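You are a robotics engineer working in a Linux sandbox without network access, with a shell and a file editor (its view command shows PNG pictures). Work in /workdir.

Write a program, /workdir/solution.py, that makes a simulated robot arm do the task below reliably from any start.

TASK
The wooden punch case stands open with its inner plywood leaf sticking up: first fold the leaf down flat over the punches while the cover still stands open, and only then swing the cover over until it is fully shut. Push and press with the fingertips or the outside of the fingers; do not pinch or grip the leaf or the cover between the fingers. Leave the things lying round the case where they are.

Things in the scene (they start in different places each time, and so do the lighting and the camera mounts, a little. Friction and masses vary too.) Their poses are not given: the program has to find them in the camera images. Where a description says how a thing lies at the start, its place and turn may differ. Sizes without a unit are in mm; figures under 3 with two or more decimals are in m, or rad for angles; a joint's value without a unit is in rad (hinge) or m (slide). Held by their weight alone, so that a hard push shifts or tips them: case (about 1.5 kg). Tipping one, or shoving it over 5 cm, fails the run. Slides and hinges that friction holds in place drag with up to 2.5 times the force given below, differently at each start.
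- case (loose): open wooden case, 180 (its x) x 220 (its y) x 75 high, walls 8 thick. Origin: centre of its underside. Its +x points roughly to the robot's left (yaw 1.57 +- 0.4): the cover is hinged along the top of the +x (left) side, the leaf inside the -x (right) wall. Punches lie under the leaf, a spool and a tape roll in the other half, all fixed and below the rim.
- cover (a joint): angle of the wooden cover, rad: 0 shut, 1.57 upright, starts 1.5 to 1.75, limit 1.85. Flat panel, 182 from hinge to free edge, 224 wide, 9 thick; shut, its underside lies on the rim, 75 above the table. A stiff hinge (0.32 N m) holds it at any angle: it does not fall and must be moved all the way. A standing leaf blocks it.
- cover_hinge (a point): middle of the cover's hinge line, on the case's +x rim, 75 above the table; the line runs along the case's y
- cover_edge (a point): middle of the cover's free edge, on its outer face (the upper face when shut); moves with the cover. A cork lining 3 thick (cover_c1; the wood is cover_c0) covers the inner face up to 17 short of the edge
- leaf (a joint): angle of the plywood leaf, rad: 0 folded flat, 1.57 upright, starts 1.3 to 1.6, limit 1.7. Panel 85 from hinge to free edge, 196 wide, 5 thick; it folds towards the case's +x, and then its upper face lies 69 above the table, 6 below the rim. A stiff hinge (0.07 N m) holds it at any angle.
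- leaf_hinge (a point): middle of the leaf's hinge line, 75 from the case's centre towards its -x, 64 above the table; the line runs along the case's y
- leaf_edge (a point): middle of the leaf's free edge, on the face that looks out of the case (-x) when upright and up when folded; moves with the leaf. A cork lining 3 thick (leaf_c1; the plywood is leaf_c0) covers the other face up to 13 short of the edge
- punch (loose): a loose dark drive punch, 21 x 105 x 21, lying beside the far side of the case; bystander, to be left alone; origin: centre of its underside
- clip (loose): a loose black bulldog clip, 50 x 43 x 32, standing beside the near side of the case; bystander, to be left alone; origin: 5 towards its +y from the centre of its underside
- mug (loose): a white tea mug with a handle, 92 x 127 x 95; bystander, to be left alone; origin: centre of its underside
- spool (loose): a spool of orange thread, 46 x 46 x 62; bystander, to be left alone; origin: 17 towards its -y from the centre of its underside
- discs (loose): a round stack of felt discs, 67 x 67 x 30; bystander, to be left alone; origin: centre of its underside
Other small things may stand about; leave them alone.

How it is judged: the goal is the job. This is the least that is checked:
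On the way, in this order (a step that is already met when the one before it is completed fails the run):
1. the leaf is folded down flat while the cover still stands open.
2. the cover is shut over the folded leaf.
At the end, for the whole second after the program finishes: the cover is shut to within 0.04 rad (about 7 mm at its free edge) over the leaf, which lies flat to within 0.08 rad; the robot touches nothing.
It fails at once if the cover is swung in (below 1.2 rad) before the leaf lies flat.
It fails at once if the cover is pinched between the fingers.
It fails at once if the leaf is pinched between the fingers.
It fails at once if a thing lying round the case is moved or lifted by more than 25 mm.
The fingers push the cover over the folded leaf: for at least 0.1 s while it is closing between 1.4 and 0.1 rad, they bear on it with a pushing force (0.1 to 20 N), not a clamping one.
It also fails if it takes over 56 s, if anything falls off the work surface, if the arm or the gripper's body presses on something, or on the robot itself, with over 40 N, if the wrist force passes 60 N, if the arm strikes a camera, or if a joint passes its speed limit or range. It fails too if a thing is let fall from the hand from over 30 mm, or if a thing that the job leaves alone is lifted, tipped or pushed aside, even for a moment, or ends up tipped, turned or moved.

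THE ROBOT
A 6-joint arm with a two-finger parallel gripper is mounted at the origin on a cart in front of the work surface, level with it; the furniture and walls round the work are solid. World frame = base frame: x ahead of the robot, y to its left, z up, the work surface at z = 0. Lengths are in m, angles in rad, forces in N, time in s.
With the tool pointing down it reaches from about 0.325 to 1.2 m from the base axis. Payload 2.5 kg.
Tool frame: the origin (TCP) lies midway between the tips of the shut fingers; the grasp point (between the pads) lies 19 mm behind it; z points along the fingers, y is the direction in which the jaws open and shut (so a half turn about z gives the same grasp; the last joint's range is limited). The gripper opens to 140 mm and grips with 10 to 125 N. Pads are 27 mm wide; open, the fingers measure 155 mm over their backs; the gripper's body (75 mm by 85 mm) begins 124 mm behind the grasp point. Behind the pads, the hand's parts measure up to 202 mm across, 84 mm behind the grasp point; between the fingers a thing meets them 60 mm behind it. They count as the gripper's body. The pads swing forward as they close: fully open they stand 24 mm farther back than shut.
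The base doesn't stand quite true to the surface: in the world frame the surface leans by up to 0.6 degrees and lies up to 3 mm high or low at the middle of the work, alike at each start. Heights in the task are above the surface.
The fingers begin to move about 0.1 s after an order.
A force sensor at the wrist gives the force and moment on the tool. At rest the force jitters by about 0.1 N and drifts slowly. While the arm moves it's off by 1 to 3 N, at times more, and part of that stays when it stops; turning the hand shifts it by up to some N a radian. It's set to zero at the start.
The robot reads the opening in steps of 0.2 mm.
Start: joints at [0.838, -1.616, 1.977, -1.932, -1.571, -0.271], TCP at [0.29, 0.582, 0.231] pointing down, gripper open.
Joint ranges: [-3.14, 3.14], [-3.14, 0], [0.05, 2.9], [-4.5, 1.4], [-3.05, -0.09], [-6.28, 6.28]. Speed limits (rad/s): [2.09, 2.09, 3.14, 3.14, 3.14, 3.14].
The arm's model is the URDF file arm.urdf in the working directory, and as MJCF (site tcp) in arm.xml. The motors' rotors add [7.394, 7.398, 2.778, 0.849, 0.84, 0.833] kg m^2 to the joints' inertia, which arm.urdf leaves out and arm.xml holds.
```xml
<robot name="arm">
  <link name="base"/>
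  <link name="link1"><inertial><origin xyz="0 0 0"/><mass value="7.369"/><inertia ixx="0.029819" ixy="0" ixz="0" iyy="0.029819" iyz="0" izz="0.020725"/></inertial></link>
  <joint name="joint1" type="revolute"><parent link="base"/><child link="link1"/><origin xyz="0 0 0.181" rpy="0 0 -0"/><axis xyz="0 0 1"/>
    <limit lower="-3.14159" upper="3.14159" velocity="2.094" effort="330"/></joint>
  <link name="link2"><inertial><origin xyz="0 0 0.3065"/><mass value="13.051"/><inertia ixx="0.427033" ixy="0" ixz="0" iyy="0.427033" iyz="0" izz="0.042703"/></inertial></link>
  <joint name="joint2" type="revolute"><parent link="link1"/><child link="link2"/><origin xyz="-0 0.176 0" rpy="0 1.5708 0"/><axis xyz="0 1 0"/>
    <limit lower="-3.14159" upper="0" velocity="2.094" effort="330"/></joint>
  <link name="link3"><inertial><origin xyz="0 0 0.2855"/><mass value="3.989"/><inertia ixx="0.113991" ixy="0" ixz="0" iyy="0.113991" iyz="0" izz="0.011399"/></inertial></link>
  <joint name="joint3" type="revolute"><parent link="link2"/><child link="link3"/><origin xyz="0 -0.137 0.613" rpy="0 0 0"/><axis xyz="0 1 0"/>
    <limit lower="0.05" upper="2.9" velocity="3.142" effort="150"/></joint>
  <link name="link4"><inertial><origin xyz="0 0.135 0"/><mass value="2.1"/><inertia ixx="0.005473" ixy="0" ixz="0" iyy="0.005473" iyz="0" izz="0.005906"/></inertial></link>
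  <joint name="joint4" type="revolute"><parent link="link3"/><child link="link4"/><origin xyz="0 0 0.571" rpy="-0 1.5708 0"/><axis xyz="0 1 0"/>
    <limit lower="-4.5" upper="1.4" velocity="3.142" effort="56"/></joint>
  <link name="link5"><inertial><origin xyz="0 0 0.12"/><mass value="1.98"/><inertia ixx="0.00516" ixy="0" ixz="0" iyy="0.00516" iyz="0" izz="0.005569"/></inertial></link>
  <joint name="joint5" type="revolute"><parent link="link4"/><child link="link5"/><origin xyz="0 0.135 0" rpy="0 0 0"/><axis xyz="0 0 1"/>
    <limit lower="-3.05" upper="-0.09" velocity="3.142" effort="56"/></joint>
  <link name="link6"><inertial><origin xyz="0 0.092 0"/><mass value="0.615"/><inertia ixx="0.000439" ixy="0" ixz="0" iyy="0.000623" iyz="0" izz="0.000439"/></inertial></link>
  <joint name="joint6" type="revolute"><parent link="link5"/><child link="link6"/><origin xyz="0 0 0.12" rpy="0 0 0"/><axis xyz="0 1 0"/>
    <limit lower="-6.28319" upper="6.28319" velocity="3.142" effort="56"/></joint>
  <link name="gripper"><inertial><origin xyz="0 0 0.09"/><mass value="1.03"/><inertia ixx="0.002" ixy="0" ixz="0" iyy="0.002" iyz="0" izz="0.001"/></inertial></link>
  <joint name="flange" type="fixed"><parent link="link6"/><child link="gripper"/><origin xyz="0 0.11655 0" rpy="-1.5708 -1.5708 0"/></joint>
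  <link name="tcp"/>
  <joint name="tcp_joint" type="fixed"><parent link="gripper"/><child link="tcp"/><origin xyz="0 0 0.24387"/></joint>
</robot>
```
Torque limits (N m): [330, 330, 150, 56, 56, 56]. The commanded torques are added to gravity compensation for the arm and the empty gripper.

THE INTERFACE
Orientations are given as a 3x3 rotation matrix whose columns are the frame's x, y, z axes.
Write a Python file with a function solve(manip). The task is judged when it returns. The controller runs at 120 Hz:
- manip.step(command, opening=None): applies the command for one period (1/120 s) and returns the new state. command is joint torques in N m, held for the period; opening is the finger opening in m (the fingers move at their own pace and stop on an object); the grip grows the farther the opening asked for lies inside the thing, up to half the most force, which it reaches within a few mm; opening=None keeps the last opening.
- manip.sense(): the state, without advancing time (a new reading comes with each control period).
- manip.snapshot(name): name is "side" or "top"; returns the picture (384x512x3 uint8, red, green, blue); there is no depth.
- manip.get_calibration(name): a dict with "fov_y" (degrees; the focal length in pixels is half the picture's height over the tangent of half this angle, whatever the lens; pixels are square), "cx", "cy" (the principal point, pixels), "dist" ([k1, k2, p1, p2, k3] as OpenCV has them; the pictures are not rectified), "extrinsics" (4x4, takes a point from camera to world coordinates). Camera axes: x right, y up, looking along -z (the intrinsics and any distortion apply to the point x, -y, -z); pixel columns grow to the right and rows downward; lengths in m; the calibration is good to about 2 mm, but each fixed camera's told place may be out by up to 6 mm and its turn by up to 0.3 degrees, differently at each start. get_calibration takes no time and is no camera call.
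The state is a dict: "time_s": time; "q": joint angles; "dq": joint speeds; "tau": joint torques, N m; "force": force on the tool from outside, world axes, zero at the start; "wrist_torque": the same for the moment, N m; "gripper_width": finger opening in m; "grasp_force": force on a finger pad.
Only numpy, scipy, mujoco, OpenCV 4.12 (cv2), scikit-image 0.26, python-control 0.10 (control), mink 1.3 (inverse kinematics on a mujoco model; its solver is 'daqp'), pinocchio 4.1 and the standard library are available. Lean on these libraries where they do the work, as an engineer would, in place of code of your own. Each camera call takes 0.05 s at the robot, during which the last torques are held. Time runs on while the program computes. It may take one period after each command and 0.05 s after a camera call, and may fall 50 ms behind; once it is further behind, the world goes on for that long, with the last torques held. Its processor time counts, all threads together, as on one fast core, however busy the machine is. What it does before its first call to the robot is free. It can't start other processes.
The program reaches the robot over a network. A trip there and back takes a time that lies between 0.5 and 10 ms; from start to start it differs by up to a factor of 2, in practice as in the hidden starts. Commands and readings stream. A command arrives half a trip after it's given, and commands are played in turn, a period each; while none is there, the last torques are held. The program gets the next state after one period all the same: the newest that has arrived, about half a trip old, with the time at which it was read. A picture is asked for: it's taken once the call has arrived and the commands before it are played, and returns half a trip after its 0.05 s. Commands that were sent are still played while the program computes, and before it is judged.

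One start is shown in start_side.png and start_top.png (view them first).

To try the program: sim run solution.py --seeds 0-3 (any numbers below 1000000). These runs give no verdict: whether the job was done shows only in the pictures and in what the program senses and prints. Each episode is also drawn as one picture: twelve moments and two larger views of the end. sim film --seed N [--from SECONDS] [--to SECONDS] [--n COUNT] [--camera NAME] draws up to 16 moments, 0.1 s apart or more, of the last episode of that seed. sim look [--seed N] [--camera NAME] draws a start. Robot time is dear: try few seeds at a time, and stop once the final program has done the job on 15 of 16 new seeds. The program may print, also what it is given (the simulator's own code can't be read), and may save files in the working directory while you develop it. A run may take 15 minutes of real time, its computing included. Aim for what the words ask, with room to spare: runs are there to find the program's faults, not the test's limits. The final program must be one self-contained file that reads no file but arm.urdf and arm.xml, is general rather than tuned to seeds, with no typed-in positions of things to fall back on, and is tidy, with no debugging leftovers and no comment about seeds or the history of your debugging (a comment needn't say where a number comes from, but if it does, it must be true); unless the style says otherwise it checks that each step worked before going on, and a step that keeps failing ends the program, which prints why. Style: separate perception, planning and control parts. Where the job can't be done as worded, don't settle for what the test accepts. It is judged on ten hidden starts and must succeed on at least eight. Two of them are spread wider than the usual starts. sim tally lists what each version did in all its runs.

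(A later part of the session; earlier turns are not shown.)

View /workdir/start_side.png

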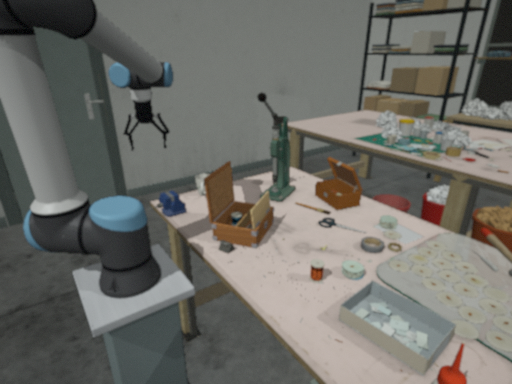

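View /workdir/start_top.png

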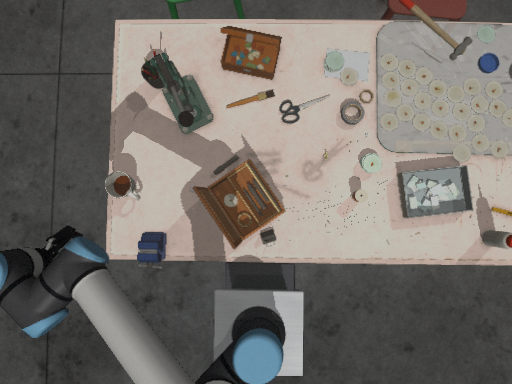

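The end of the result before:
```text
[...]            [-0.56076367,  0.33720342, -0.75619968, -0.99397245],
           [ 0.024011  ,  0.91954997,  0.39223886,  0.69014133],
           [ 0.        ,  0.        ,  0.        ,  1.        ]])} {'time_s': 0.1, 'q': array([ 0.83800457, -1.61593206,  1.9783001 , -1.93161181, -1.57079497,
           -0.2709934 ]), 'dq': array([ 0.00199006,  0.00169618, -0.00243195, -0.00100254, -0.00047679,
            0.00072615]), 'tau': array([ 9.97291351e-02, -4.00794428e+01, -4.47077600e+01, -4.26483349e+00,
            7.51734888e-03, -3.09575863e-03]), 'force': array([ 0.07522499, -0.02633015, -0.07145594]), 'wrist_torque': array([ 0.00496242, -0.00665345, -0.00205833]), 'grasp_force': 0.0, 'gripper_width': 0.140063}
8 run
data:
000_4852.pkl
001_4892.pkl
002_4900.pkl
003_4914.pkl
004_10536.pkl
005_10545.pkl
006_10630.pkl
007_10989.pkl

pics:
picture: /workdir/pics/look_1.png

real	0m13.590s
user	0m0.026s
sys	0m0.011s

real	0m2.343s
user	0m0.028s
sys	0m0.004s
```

```bash
cd /workdir; python -c "
import cv2,pickle,glob,numpy as np
D=[pickle.load(open(f,'rb')) for f in sorted(glob.glob('data/*'))]
for n in ('top','side'):
  ims=[d[n][:,:,::-1] for d in D]
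  cv2.imwrite('/tmp/%s.png'%n,np.vstack([np.hstack(ims[:4]),np.hstack(ims[4:])]))
"
```

View /tmp/top.png

View /tmp/side.png

View /workdir/pics/look_1.png

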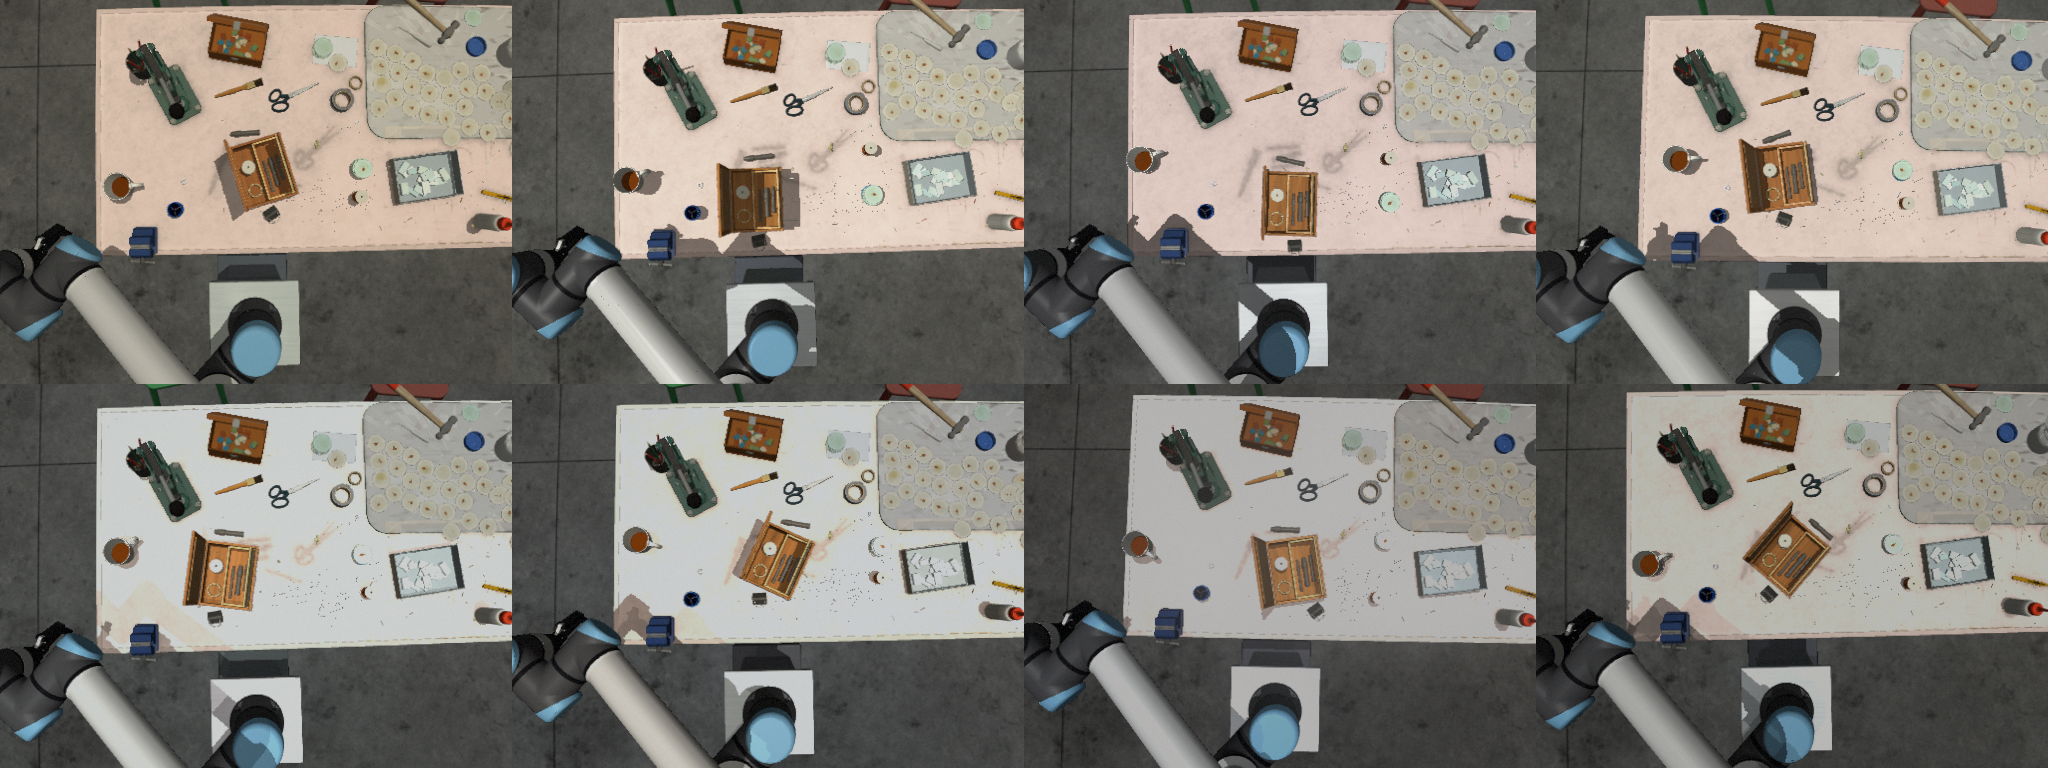

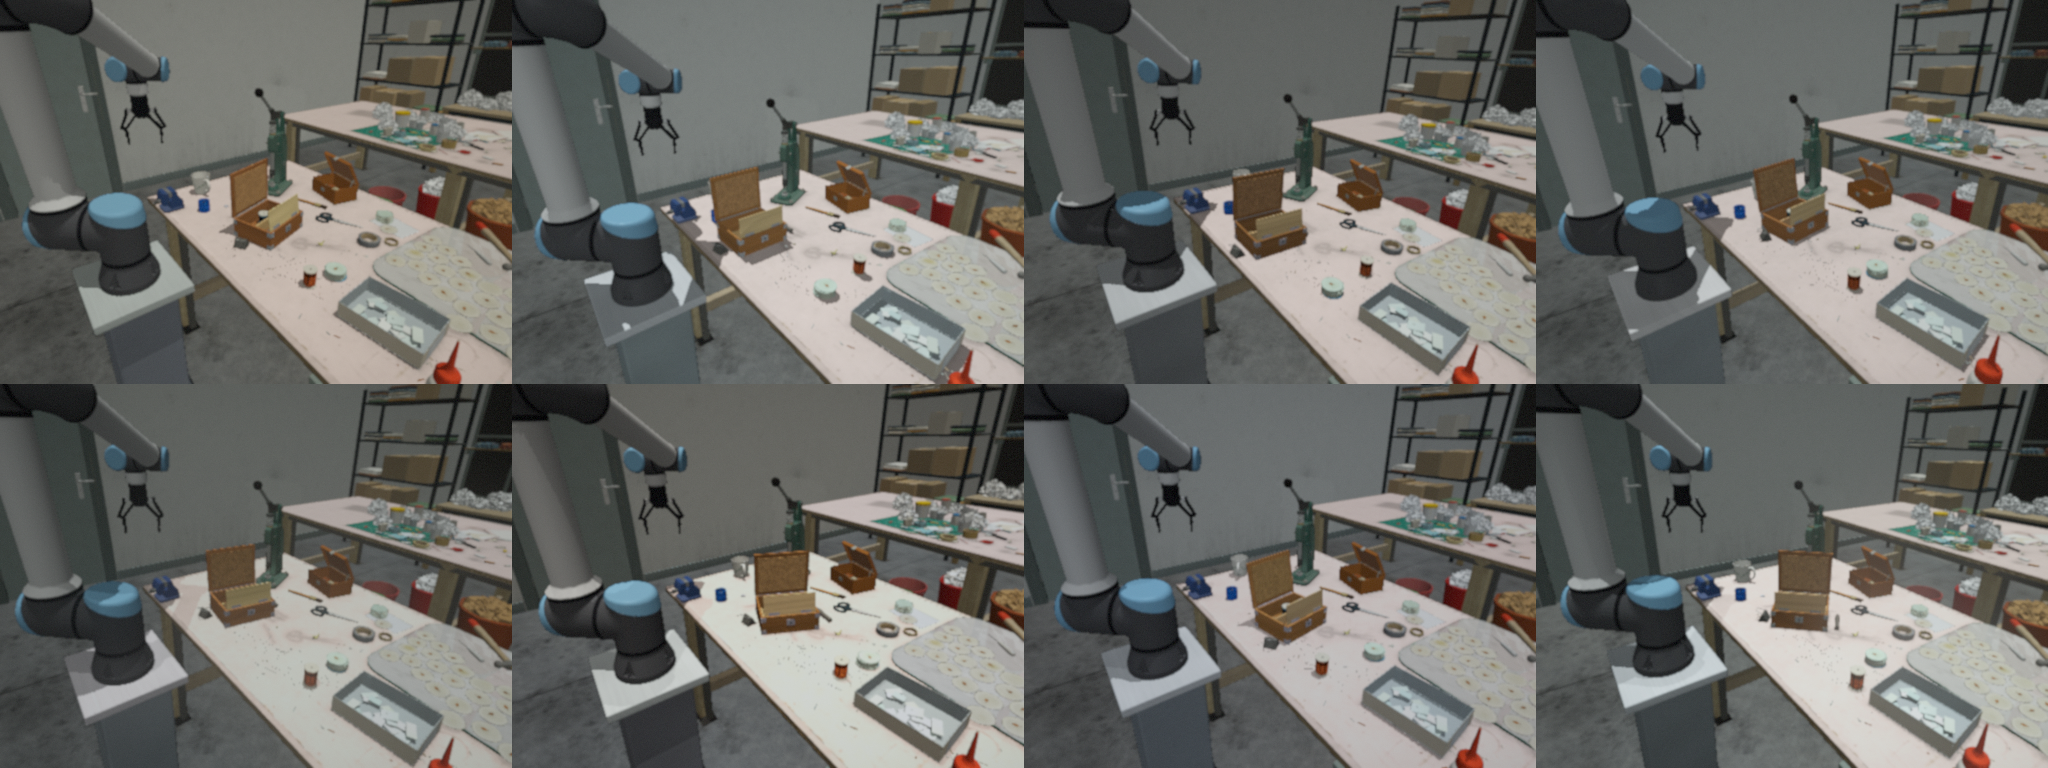

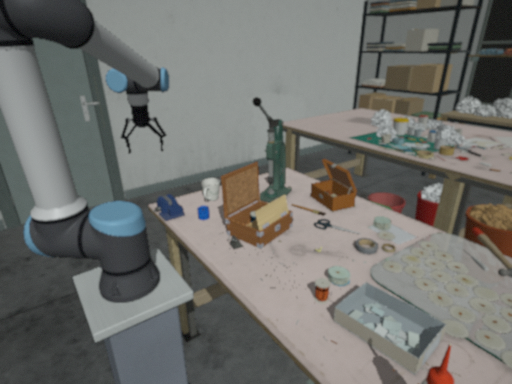

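```bash
cd /workdir; cat > /tmp/a.py <<'E'
import cv2,pickle,glob,numpy as np
D=[pickle.load(open(f,'rb')) for f in sorted(glob.glob('data/*'))]
def ray(c,uv):
    f=192/np.tan(np.radians(c['fov_y'])/2);K=np.array([[f,0,c['cx']],[0,f,c['cy']],[0,0,1]])
    p=cv2.undistortPoints(np.array([[uv]],float),K,c['dist'])[0,0]
    d=c['extrinsics'][:3,:3]@[p[0],-p[1],-1];return c['extrinsics'][:3,3],d/np.linalg.norm(d)
def tri(d,a,b):
    A=0;B=0
    for c,u in((d['ctop'],a),(d['cside'],b)):
        o,v=ray(c,u);P=np.eye(3)-np.outer(v,v);A=A+P;B=B+P@o
    x=np.linalg.solve(A,B);return x,np.linalg.norm(P@(x-o))
print(tri(D[0],(177,111),(259,92)),tri(D[0],(160,80),(278,112)),tri(D[0],(175,210),(204,200)),tri(D[0],(143,238),(168,190)))
rows=[]
for n,(y0,y1,x0,x1) in(('top',(110,260,170,320)),('side',(135,285,175,325))):
    r=[[],[],[]]
    for d in D:
        im=d[n][y0:y1,x0:x1];h=cv2.cvtColor(im,cv2.COLOR_RGB2HSV)
        r[0].append(im[:,:,::-1]);r[1].append(cv2.applyColorMap(h[:,:,1],cv2.COLORMAP_JET));r[2].append(cv2.applyColorMap(np.clip(h[:,:,0].astype(int)*8,0,255).astype('uint8'),cv2.COLORMAP_JET))
    rows+=[np.hstack(x) for x in r]
cv2.imwrite('/tmp/z.png',cv2.resize(np.vstack(rows),None,fx=1.65,fy=1.65))
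E
python /tmp/a.py
```

View /tmp/z.png

```text
(array([0.65456356, 0.18481233, 0.49638719]), np.float64(0.006353380309637124)) (array([0.77621328, 0.23623674, 0.3900209 ]), np.float64(0.023949754761602833)) (array([0.41158768, 0.27025735, 0.04436884]), np.float64(0.007898977317946702)) (array([0.30773478, 0.37977735, 0.07999602]), np.float64(0.006335524062511099))
```

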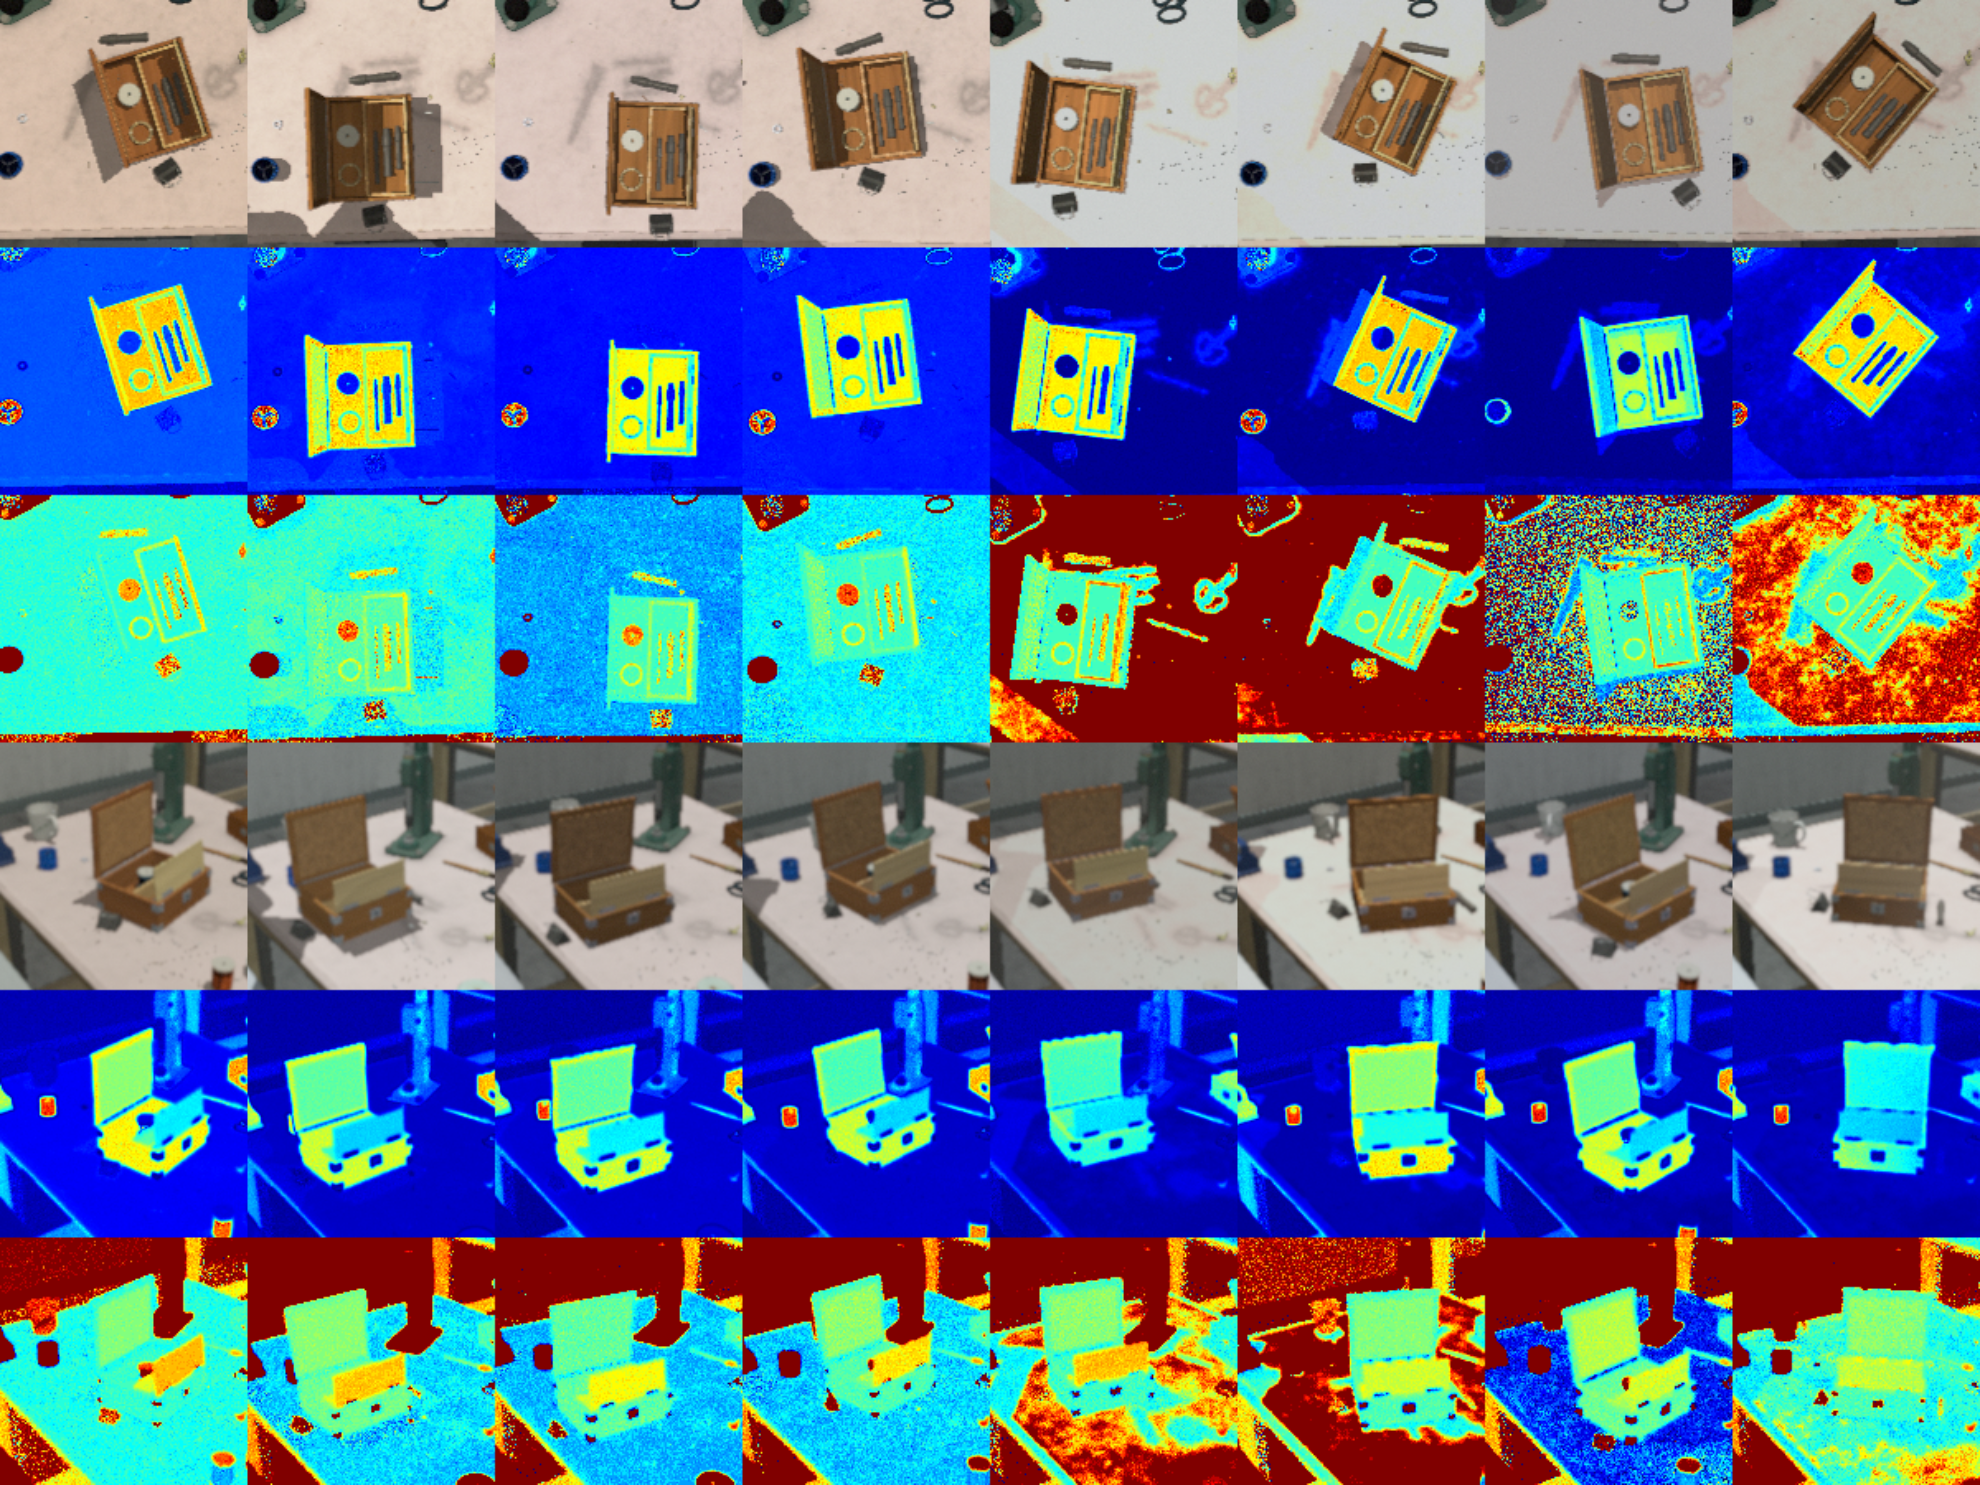

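```bash
cd /workdir; cat > head.py <<'E'
"""Fold the punch case's leaf flat, then swing its cover shut, by pushing with the shut fingertips.

Perception fits a box model of the case to both pictures. Planning turns the fit into fingertip
arcs about the two hinges. Control follows them with computed torque under a wrist-force guard.
"""
from dataclasses import dataclass, replace
from itertools import product

import cv2
import mink
import mujoco
import numpy as np
from scipy import ndimage
from scipy.interpolate import CubicSpline
from scipy.optimize import least_squares
from scipy.spatial.transform import Rotation, Slerp

cv2.setNumThreads(1)


class Failure(Exception):
    """The job cannot go on; the message says why."""


# ------------------------------------------------------------------ the case

CASE_SIZE = (0.180, 0.220, 0.075)
CASE_YAW = np.pi / 2


@dataclass(frozen=True)
class Panel:
    """A panel hinged about the case's y axis. Lengths are in the case's frame."""
    name: str
    hinge_x: float
    hinge_z: float
    fold: int  # lying flat, it runs from its hinge towards this sign of x
    length: float
    width: float
    thickness: float
    limit: float

    def along(self, angle):
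        """Unit vector from the hinge to the free edge."""
        return np.array([self.fold * np.cos(angle), 0.0, np.sin(angle)])

    def normal(self, angle):
        """Unit vector out of the face that is up when the panel lies flat."""
        return np.array([-self.fold * np.sin(angle), 0.0, np.cos(angle)])

    def point(self, angle, radius, height, y=0.0):
        hinge = np.array([self.hinge_x, y, self.hinge_z])
        return hinge + radius * self.along(angle) + height * self.normal(angle)

    def corners(self, angle):
        grid = product((0.0, self.length), (0.0, self.thickness), (-self.width / 2, self.width / 2))
        return np.array(list(grid)) @ [self.along(angle), self.normal(angle), [0, 1, 0]] \
            + [self.hinge_x, 0.0, self.hinge_z]


LEAF = Panel("leaf", -0.075, 0.064, +1, 0.085, 0.196, 0.005, 1.70)
COVER = Panel("cover", 0.090, 0.075, -1, 0.182, 0.224, 0.009, 1.85)
BODY_CORNERS = np.array(list(product((-0.5, 0.5), (-0.5, 0.5), (0.0, 1.0)))) * CASE_SIZE


@dataclass(frozen=True)
class Case:
    """Where the case stands and how far its panels are open."""
    x: float
    y: float
    yaw: float
    cover: float
    leaf: float

    @property
    def rotation(self):
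        c, s = np.cos(self.yaw), np.sin(self.yaw)
        return np.array([[c, -s, 0.0], [s, c, 0.0], [0.0, 0.0, 1.0]])

    def to_world(self, points):
        return points @ self.rotation.T + [self.x, self.y, 0.0]

    def boxes(self):
        """World corners (3 x 8 x 3) of the body, the cover and the leaf."""
        return self.to_world(np.array([BODY_CORNERS, COVER.corners(self.cover), LEAF.corners(self.leaf)]))

    def __str__(self):
        return (f"case at ({self.x:.3f}, {self.y:.3f}), yaw {self.yaw:.2f}, "
                f"leaf {self.leaf:.2f}, cover {self.cover:.2f}")


E
cat > perc.py <<'E'
# ---------------------------------------------------------------- perception

CAMERA_SHIFT_PX = 1.2  # expected image shift from a camera's mounting error
MIN_OVERLAP = 0.75  # least overlap of the fitted and the seen outline


class View:
    """One calibrated picture and the wood-coloured patches in it."""

    def __init__(self, image, calibration):
        focal = image.shape[0] / 2 / np.tan(np.radians(calibration["fov_y"]) / 2)
        self.matrix = np.array([[focal, 0, calibration["cx"]], [0, focal, calibration["cy"]], [0, 0, 1]])
        self.dist = np.asarray(calibration["dist"], float)
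        pose = np.asarray(calibration["extrinsics"], float)
        self.origin, self.axes = pose[:3, 3], pose[:3, :3] * [1, -1, -1]

        hsv = cv2.cvtColor(image.astype(np.float32) / 255, cv2.COLOR_RGB2HSV)
        self.hue = hsv[..., 0]
        warm = (self.hue > 8) & (self.hue < 62) & (hsv[..., 2] > 0.06)
        self.warmth = hsv[..., 1] * warm

    def project(self, points):
        local = (points.reshape(-1, 3) - self.origin) @ self.axes
        pixels = cv2.projectPoints(local, np.zeros(3), np.zeros(3), self.matrix, self.dist)[0]
        return pixels.reshape(*points.shape[:-1], 2)

    def unproject(self, pixel, height):
        """The point at the given height that is seen at a pixel."""
        normalised = cv2.undistortPoints(np.array([[pixel]], float), self.matrix, self.dist).ravel()
        ray = self.axes @ [*normalised, 1.0]
        return self.origin + ray * (height - self.origin[2]) / ray[2]

    def case_sized_patches(self):
        """Centres, in the world, of the wood-coloured patches big enough to be the case."""
        mask = cv2.morphologyEx((self.warmth > 0.33).astype(np.uint8), cv2.MORPH_CLOSE, np.ones((3, 3)))
        height = CASE_SIZE[2]
        footprint = CASE_SIZE[0] * CASE_SIZE[1] * (self.matrix[0, 0] / (self.origin[2] - height)) ** 2
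        centres = []
        for contour in cv2.findContours(mask, cv2.RETR_EXTERNAL, cv2.CHAIN_APPROX_SIMPLE)[0]:
            m = cv2.moments(contour)
            if 0.6 < m["m00"] / footprint < 2.5:
                centres.append(self.unproject((m["m10"] / m["m00"], m["m01"] / m["m00"]), height))
        return centres


class Silhouette:
    """The wood-coloured outline round a place in one view, with its signed distance field."""
    HALF = 70  # half the window's side, pixels
    ZOOM = 3

    def __init__(self, view, centre):
        self.view = view
        middle = np.round(view.project(np.array([centre[0], centre[1], 0.1])))
        self.corner = middle - self.HALF
        self.size = (2 * self.HALF + 1,) * 2
        warmth, self.hue = (cv2.getRectSubPix(np.ascontiguousarray(a), self.size, tuple(middle))
                            for a in (view.warmth, view.hue))
        split = cv2.threshold((warmth * 255).astype(np.uint8), 0, 255, cv2.THRESH_OTSU)[0] / 255
        ground, wood = np.percentile(warmth[warmth <= split], 70), np.median(warmth[warmth > split])
        level = ground + 0.35 * (wood - ground)
        self.wood = warmth > level

        fine = (cv2.resize(warmth, None, fx=self.ZOOM, fy=self.ZOOM) > level).astype(np.uint8)
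        contours = cv2.findContours(fine, cv2.RETR_EXTERNAL, cv2.CHAIN_APPROX_SIMPLE)[0]
        solid = np.zeros_like(fine)
        if contours:
            cv2.drawContours(solid, [max(contours, key=cv2.contourArea)], 0, 1, cv2.FILLED)
        outside, inside = (cv2.distanceTransform(m, cv2.DIST_L2, 5) for m in (1 - solid, solid))
        self.distance = (outside - inside) / self.ZOOM
        self.mask = solid[self.ZOOM // 2::self.ZOOM, self.ZOOM // 2::self.ZOOM] > 0

    def project(self, points):
        return (self.view.project(points) - self.corner).astype(np.float32)

    def draw(self, boxes, shift=0.0):
        """Mask of the pixels that the boxes cover."""
        canvas = np.zeros(self.size, np.uint8)
        for corners in self.project(boxes) + shift:
            cv2.fillConvexPoly(canvas, cv2.convexHull(np.round(corners * 16).astype(np.int32)), 1, shift=4)
        return canvas > 0

    def overlap(self, boxes, shift=0.0):
        drawn = self.draw(boxes, shift)
        return np.count_nonzero(drawn & self.mask) / max(np.count_nonzero(drawn | self.mask), 1)

    def outline_weights(self, boxes):
        """Points along the model's outline, as weights on the boxes' corners."""
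        pixels = self.project(boxes)
        hulls = [cv2.convexHull(p, returnPoints=False).ravel() for p in pixels]
        rows = []
        for box, hull in enumerate(hulls):
            others = [pixels[k][hulls[k]] for k in range(len(hulls)) if k != box]
            for i, j in zip(hull, np.roll(hull, -1)):
                a, b = pixels[box, i], pixels[box, j]
                count = int(np.linalg.norm(b - a) / 2.5)
                for t in (np.arange(count) + 0.5) / max(count, 1):
                    spot = tuple(map(float, a + t * (b - a)))
                    if all(cv2.pointPolygonTest(other, spot, False) < 0 for other in others):
                        row = np.zeros(boxes.shape[:2])
                        row[box, i], row[box, j] = 1 - t, t
                        rows.append(row.ravel())
        return np.array(rows)

    def distances(self, points, shift):
        pixels = (self.view.project(points) - self.corner + shift + 0.5) * self.ZOOM - 0.5
        return ndimage.map_coordinates(self.distance, pixels[:, ::-1].T, output=float, order=1, mode="nearest")

    def leaf_contrast(self, case, shift):
        """How much yellower the leaf's place is than the rest of the case (a between-class variance)."""
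        body, cover, leaf = case.boxes()
        on_leaf = self.draw(leaf[None], shift) & self.wood
        rest = self.draw(np.array([body, cover]), shift) & self.wood & ~on_leaf
        n, m = np.count_nonzero(on_leaf), np.count_nonzero(rest)
        if n == 0 or m == 0:
            return 0.0
        return n * m / (n + m) * max(self.hue[on_leaf].mean() - self.hue[rest].mean(), 0.0) ** 2


def fit_outline(case, silhouettes):
    """Refine the case's pose and the cover's angle, with an image shift for each camera."""
    p = np.array([case.x, case.y, case.yaw, case.cover] + [0.0] * 2 * len(silhouettes))
    for tolerance in (3.0, 1.5, 0.8, 0.8):
        weights = [s.outline_weights(Case(*p[:4], case.leaf).boxes()) for s in silhouettes]

        def residuals(p):
            corners = Case(*p[:4], case.leaf).boxes().reshape(-1, 3)
            gaps = np.concatenate([s.distances(w @ corners, shift)
                                   for s, w, shift in zip(silhouettes, weights, p[4:].reshape(-1, 2))])
            robust = np.sign(gaps) * tolerance * np.sqrt(np.log1p((gaps / tolerance) ** 2))
            return np.concatenate([robust, 2 * p[4:] / CAMERA_SHIFT_PX])

        scale = [0.004, 0.004, 0.03, 0.03] + [1.0] * (len(p) - 4)
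        p = least_squares(residuals, p, x_scale=scale, max_nfev=8).x
    return Case(*p[:4], case.leaf), p[4:].reshape(-1, 2)


def fit_leaf(case, silhouettes, shifts):
    options = [replace(case, leaf=a) for a in np.arange(0.0, LEAF.limit + 0.01, 0.05)]
    return max(options, key=lambda c: sum(s.leaf_contrast(c, d) for s, d in zip(silhouettes, shifts)))


def fit_case(guesses, silhouettes):
    """The best of the guesses, refined, and its poorest overlap with a seen outline."""
    def score(case):
        boxes = case.boxes()
        return sum(s.overlap(boxes) for s in silhouettes)

    case = max(guesses, key=score)
    for _ in range(2):
        case, shifts = fit_outline(case, silhouettes)
        if case.cover > 1.0:
            case = fit_leaf(case, silhouettes, shifts)
    return case, min(s.overlap(case.boxes(), d) for s, d in zip(silhouettes, shifts))


def find_case(views):
    """Search the pictures for the open case."""
    fits = []
    for centre in views[0].case_sized_patches():
        guesses = [Case(centre[0] - back * np.cos(yaw), centre[1] - back * np.sin(yaw), yaw, cover, 1.45)
                   for yaw in CASE_YAW + np.linspace(-1.0, 1.0, 17)
                   for cover, back in product((1.5, 1.65, 1.8), (0.0, 0.012, 0.024))]
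        fits.append(fit_case(guesses, [Silhouette(view, centre) for view in views]))
    return best_fit(fits)


def track_case(views, last):
    """Measure the case again, near where it last stood, whatever its panels' angles."""
    guesses = [replace(last, cover=cover, leaf=leaf)
               for cover in np.linspace(0.0, COVER.limit, 20) for leaf in (0.0, last.leaf)]
    return best_fit([fit_case(guesses, [Silhouette(view, (last.x, last.y)) for view in views])])


def best_fit(fits):
    """The fit that matches the pictures best, or None if none matches well."""
    case, overlap = max(fits, key=lambda fit: fit[1], default=(None, 0.0))
    return case if overlap >= MIN_OVERLAP else None


E
cat head.py perc.py > p.py
cat > ptest.py <<'E'
import pickle,glob,time,sys,cv2,numpy as np
import p as S
ims=[]
ob=S.best_fit
def bf(f): print('   ',[round(x[1],3) for x in f],end=''); return ob(f)
S.best_fit=bf
def ov(d,views,c):
    out=[]
    for n,v in zip(('top','side'),views):
        s=S.Silhouette(v,(c.x,c.y));x,y=s.corner.astype(int)+15
        im=cv2.resize(d[n][y:y+110,x:x+110,::-1],None,fx=4,fy=4,interpolation=cv2.INTER_CUBIC)
        for b,col in zip(c.boxes(),((0,255,0),(255,255,0),(0,0,255))):
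            P=(v.project(b)-[x,y]+.5)*4-.5
            for i in range(8):
                for k in (1,2,4):
                    if not i&k: cv2.line(im,tuple(P[i].round().astype(int)),tuple(P[i|k].round().astype(int)),col,1)
        out.append(im)
    return np.hstack(out)
if __name__=='__main__':
  for f in sorted(glob.glob('data/*')):
    d=pickle.load(open(f,'rb'));t=time.process_time()
    views=[S.View(d[n],d['c'+n]) for n in('top','side')]
    c=S.find_case(views);t=time.process_time()-t
    print(c,round(t,2),S.fit_outline(c,[S.Silhouette(v,(c.x,c.y)) for v in views])[1].round(1).ravel())
    ims.append(ov(d,views,c))
  cv2.imwrite('/tmp/z.png',np.vstack([np.hstack(ims[i:i+2]) for i in range(0,8,2)]))
E
python ptest.py
```

View /tmp/z.png

```text
    [np.float64(0.913), np.float64(0.033)]case at (0.539, -0.036), yaw 1.85, leaf 1.45, cover 1.58 0.33 [-0.9  1.2  1.7  1.2]
    [np.float64(0.929), np.float64(0.605)]case at (0.455, 0.044), yaw 1.58, leaf 1.50, cover 1.65 0.25 [ 0.5 -0.2 -0.8 -0.6]
    [np.float64(0.915), np.float64(0.618)]case at (0.437, -0.033), yaw 1.53, leaf 1.45, cover 1.52 0.28 [ 0.8  0.6 -0.1  0.3]
    [np.float64(0.923), np.float64(0.578)]case at (0.551, 0.040), yaw 1.70, leaf 1.55, cover 1.71 0.28 [ 0.2 -0.3 -0.7  1.2]
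    [np.float64(0.935), np.float64(0.515)]case at (0.509, 0.084), yaw 1.42, leaf 1.40, cover 1.66 0.3 [-0.   0.5  0.5  0.3]
    [np.float64(0.889), np.float64(0.0)]case at (0.539, -0.040), yaw 1.12, leaf 1.40, cover 1.53 0.3 [ 0.7  0.  -0.2 -1.1]
    [np.float64(0.911), np.float64(0.613)]case at (0.502, -0.062), yaw 1.74, leaf 1.45, cover 1.76 0.28 [ 0.9  0.6 -0.  -1.2]
    [np.float64(0.876), np.float64(0.008)]case at (0.540, -0.017), yaw 0.85, leaf 1.55, cover 1.57 0.33 [ 0.8 -0.4 -0.8 -0.3]
```

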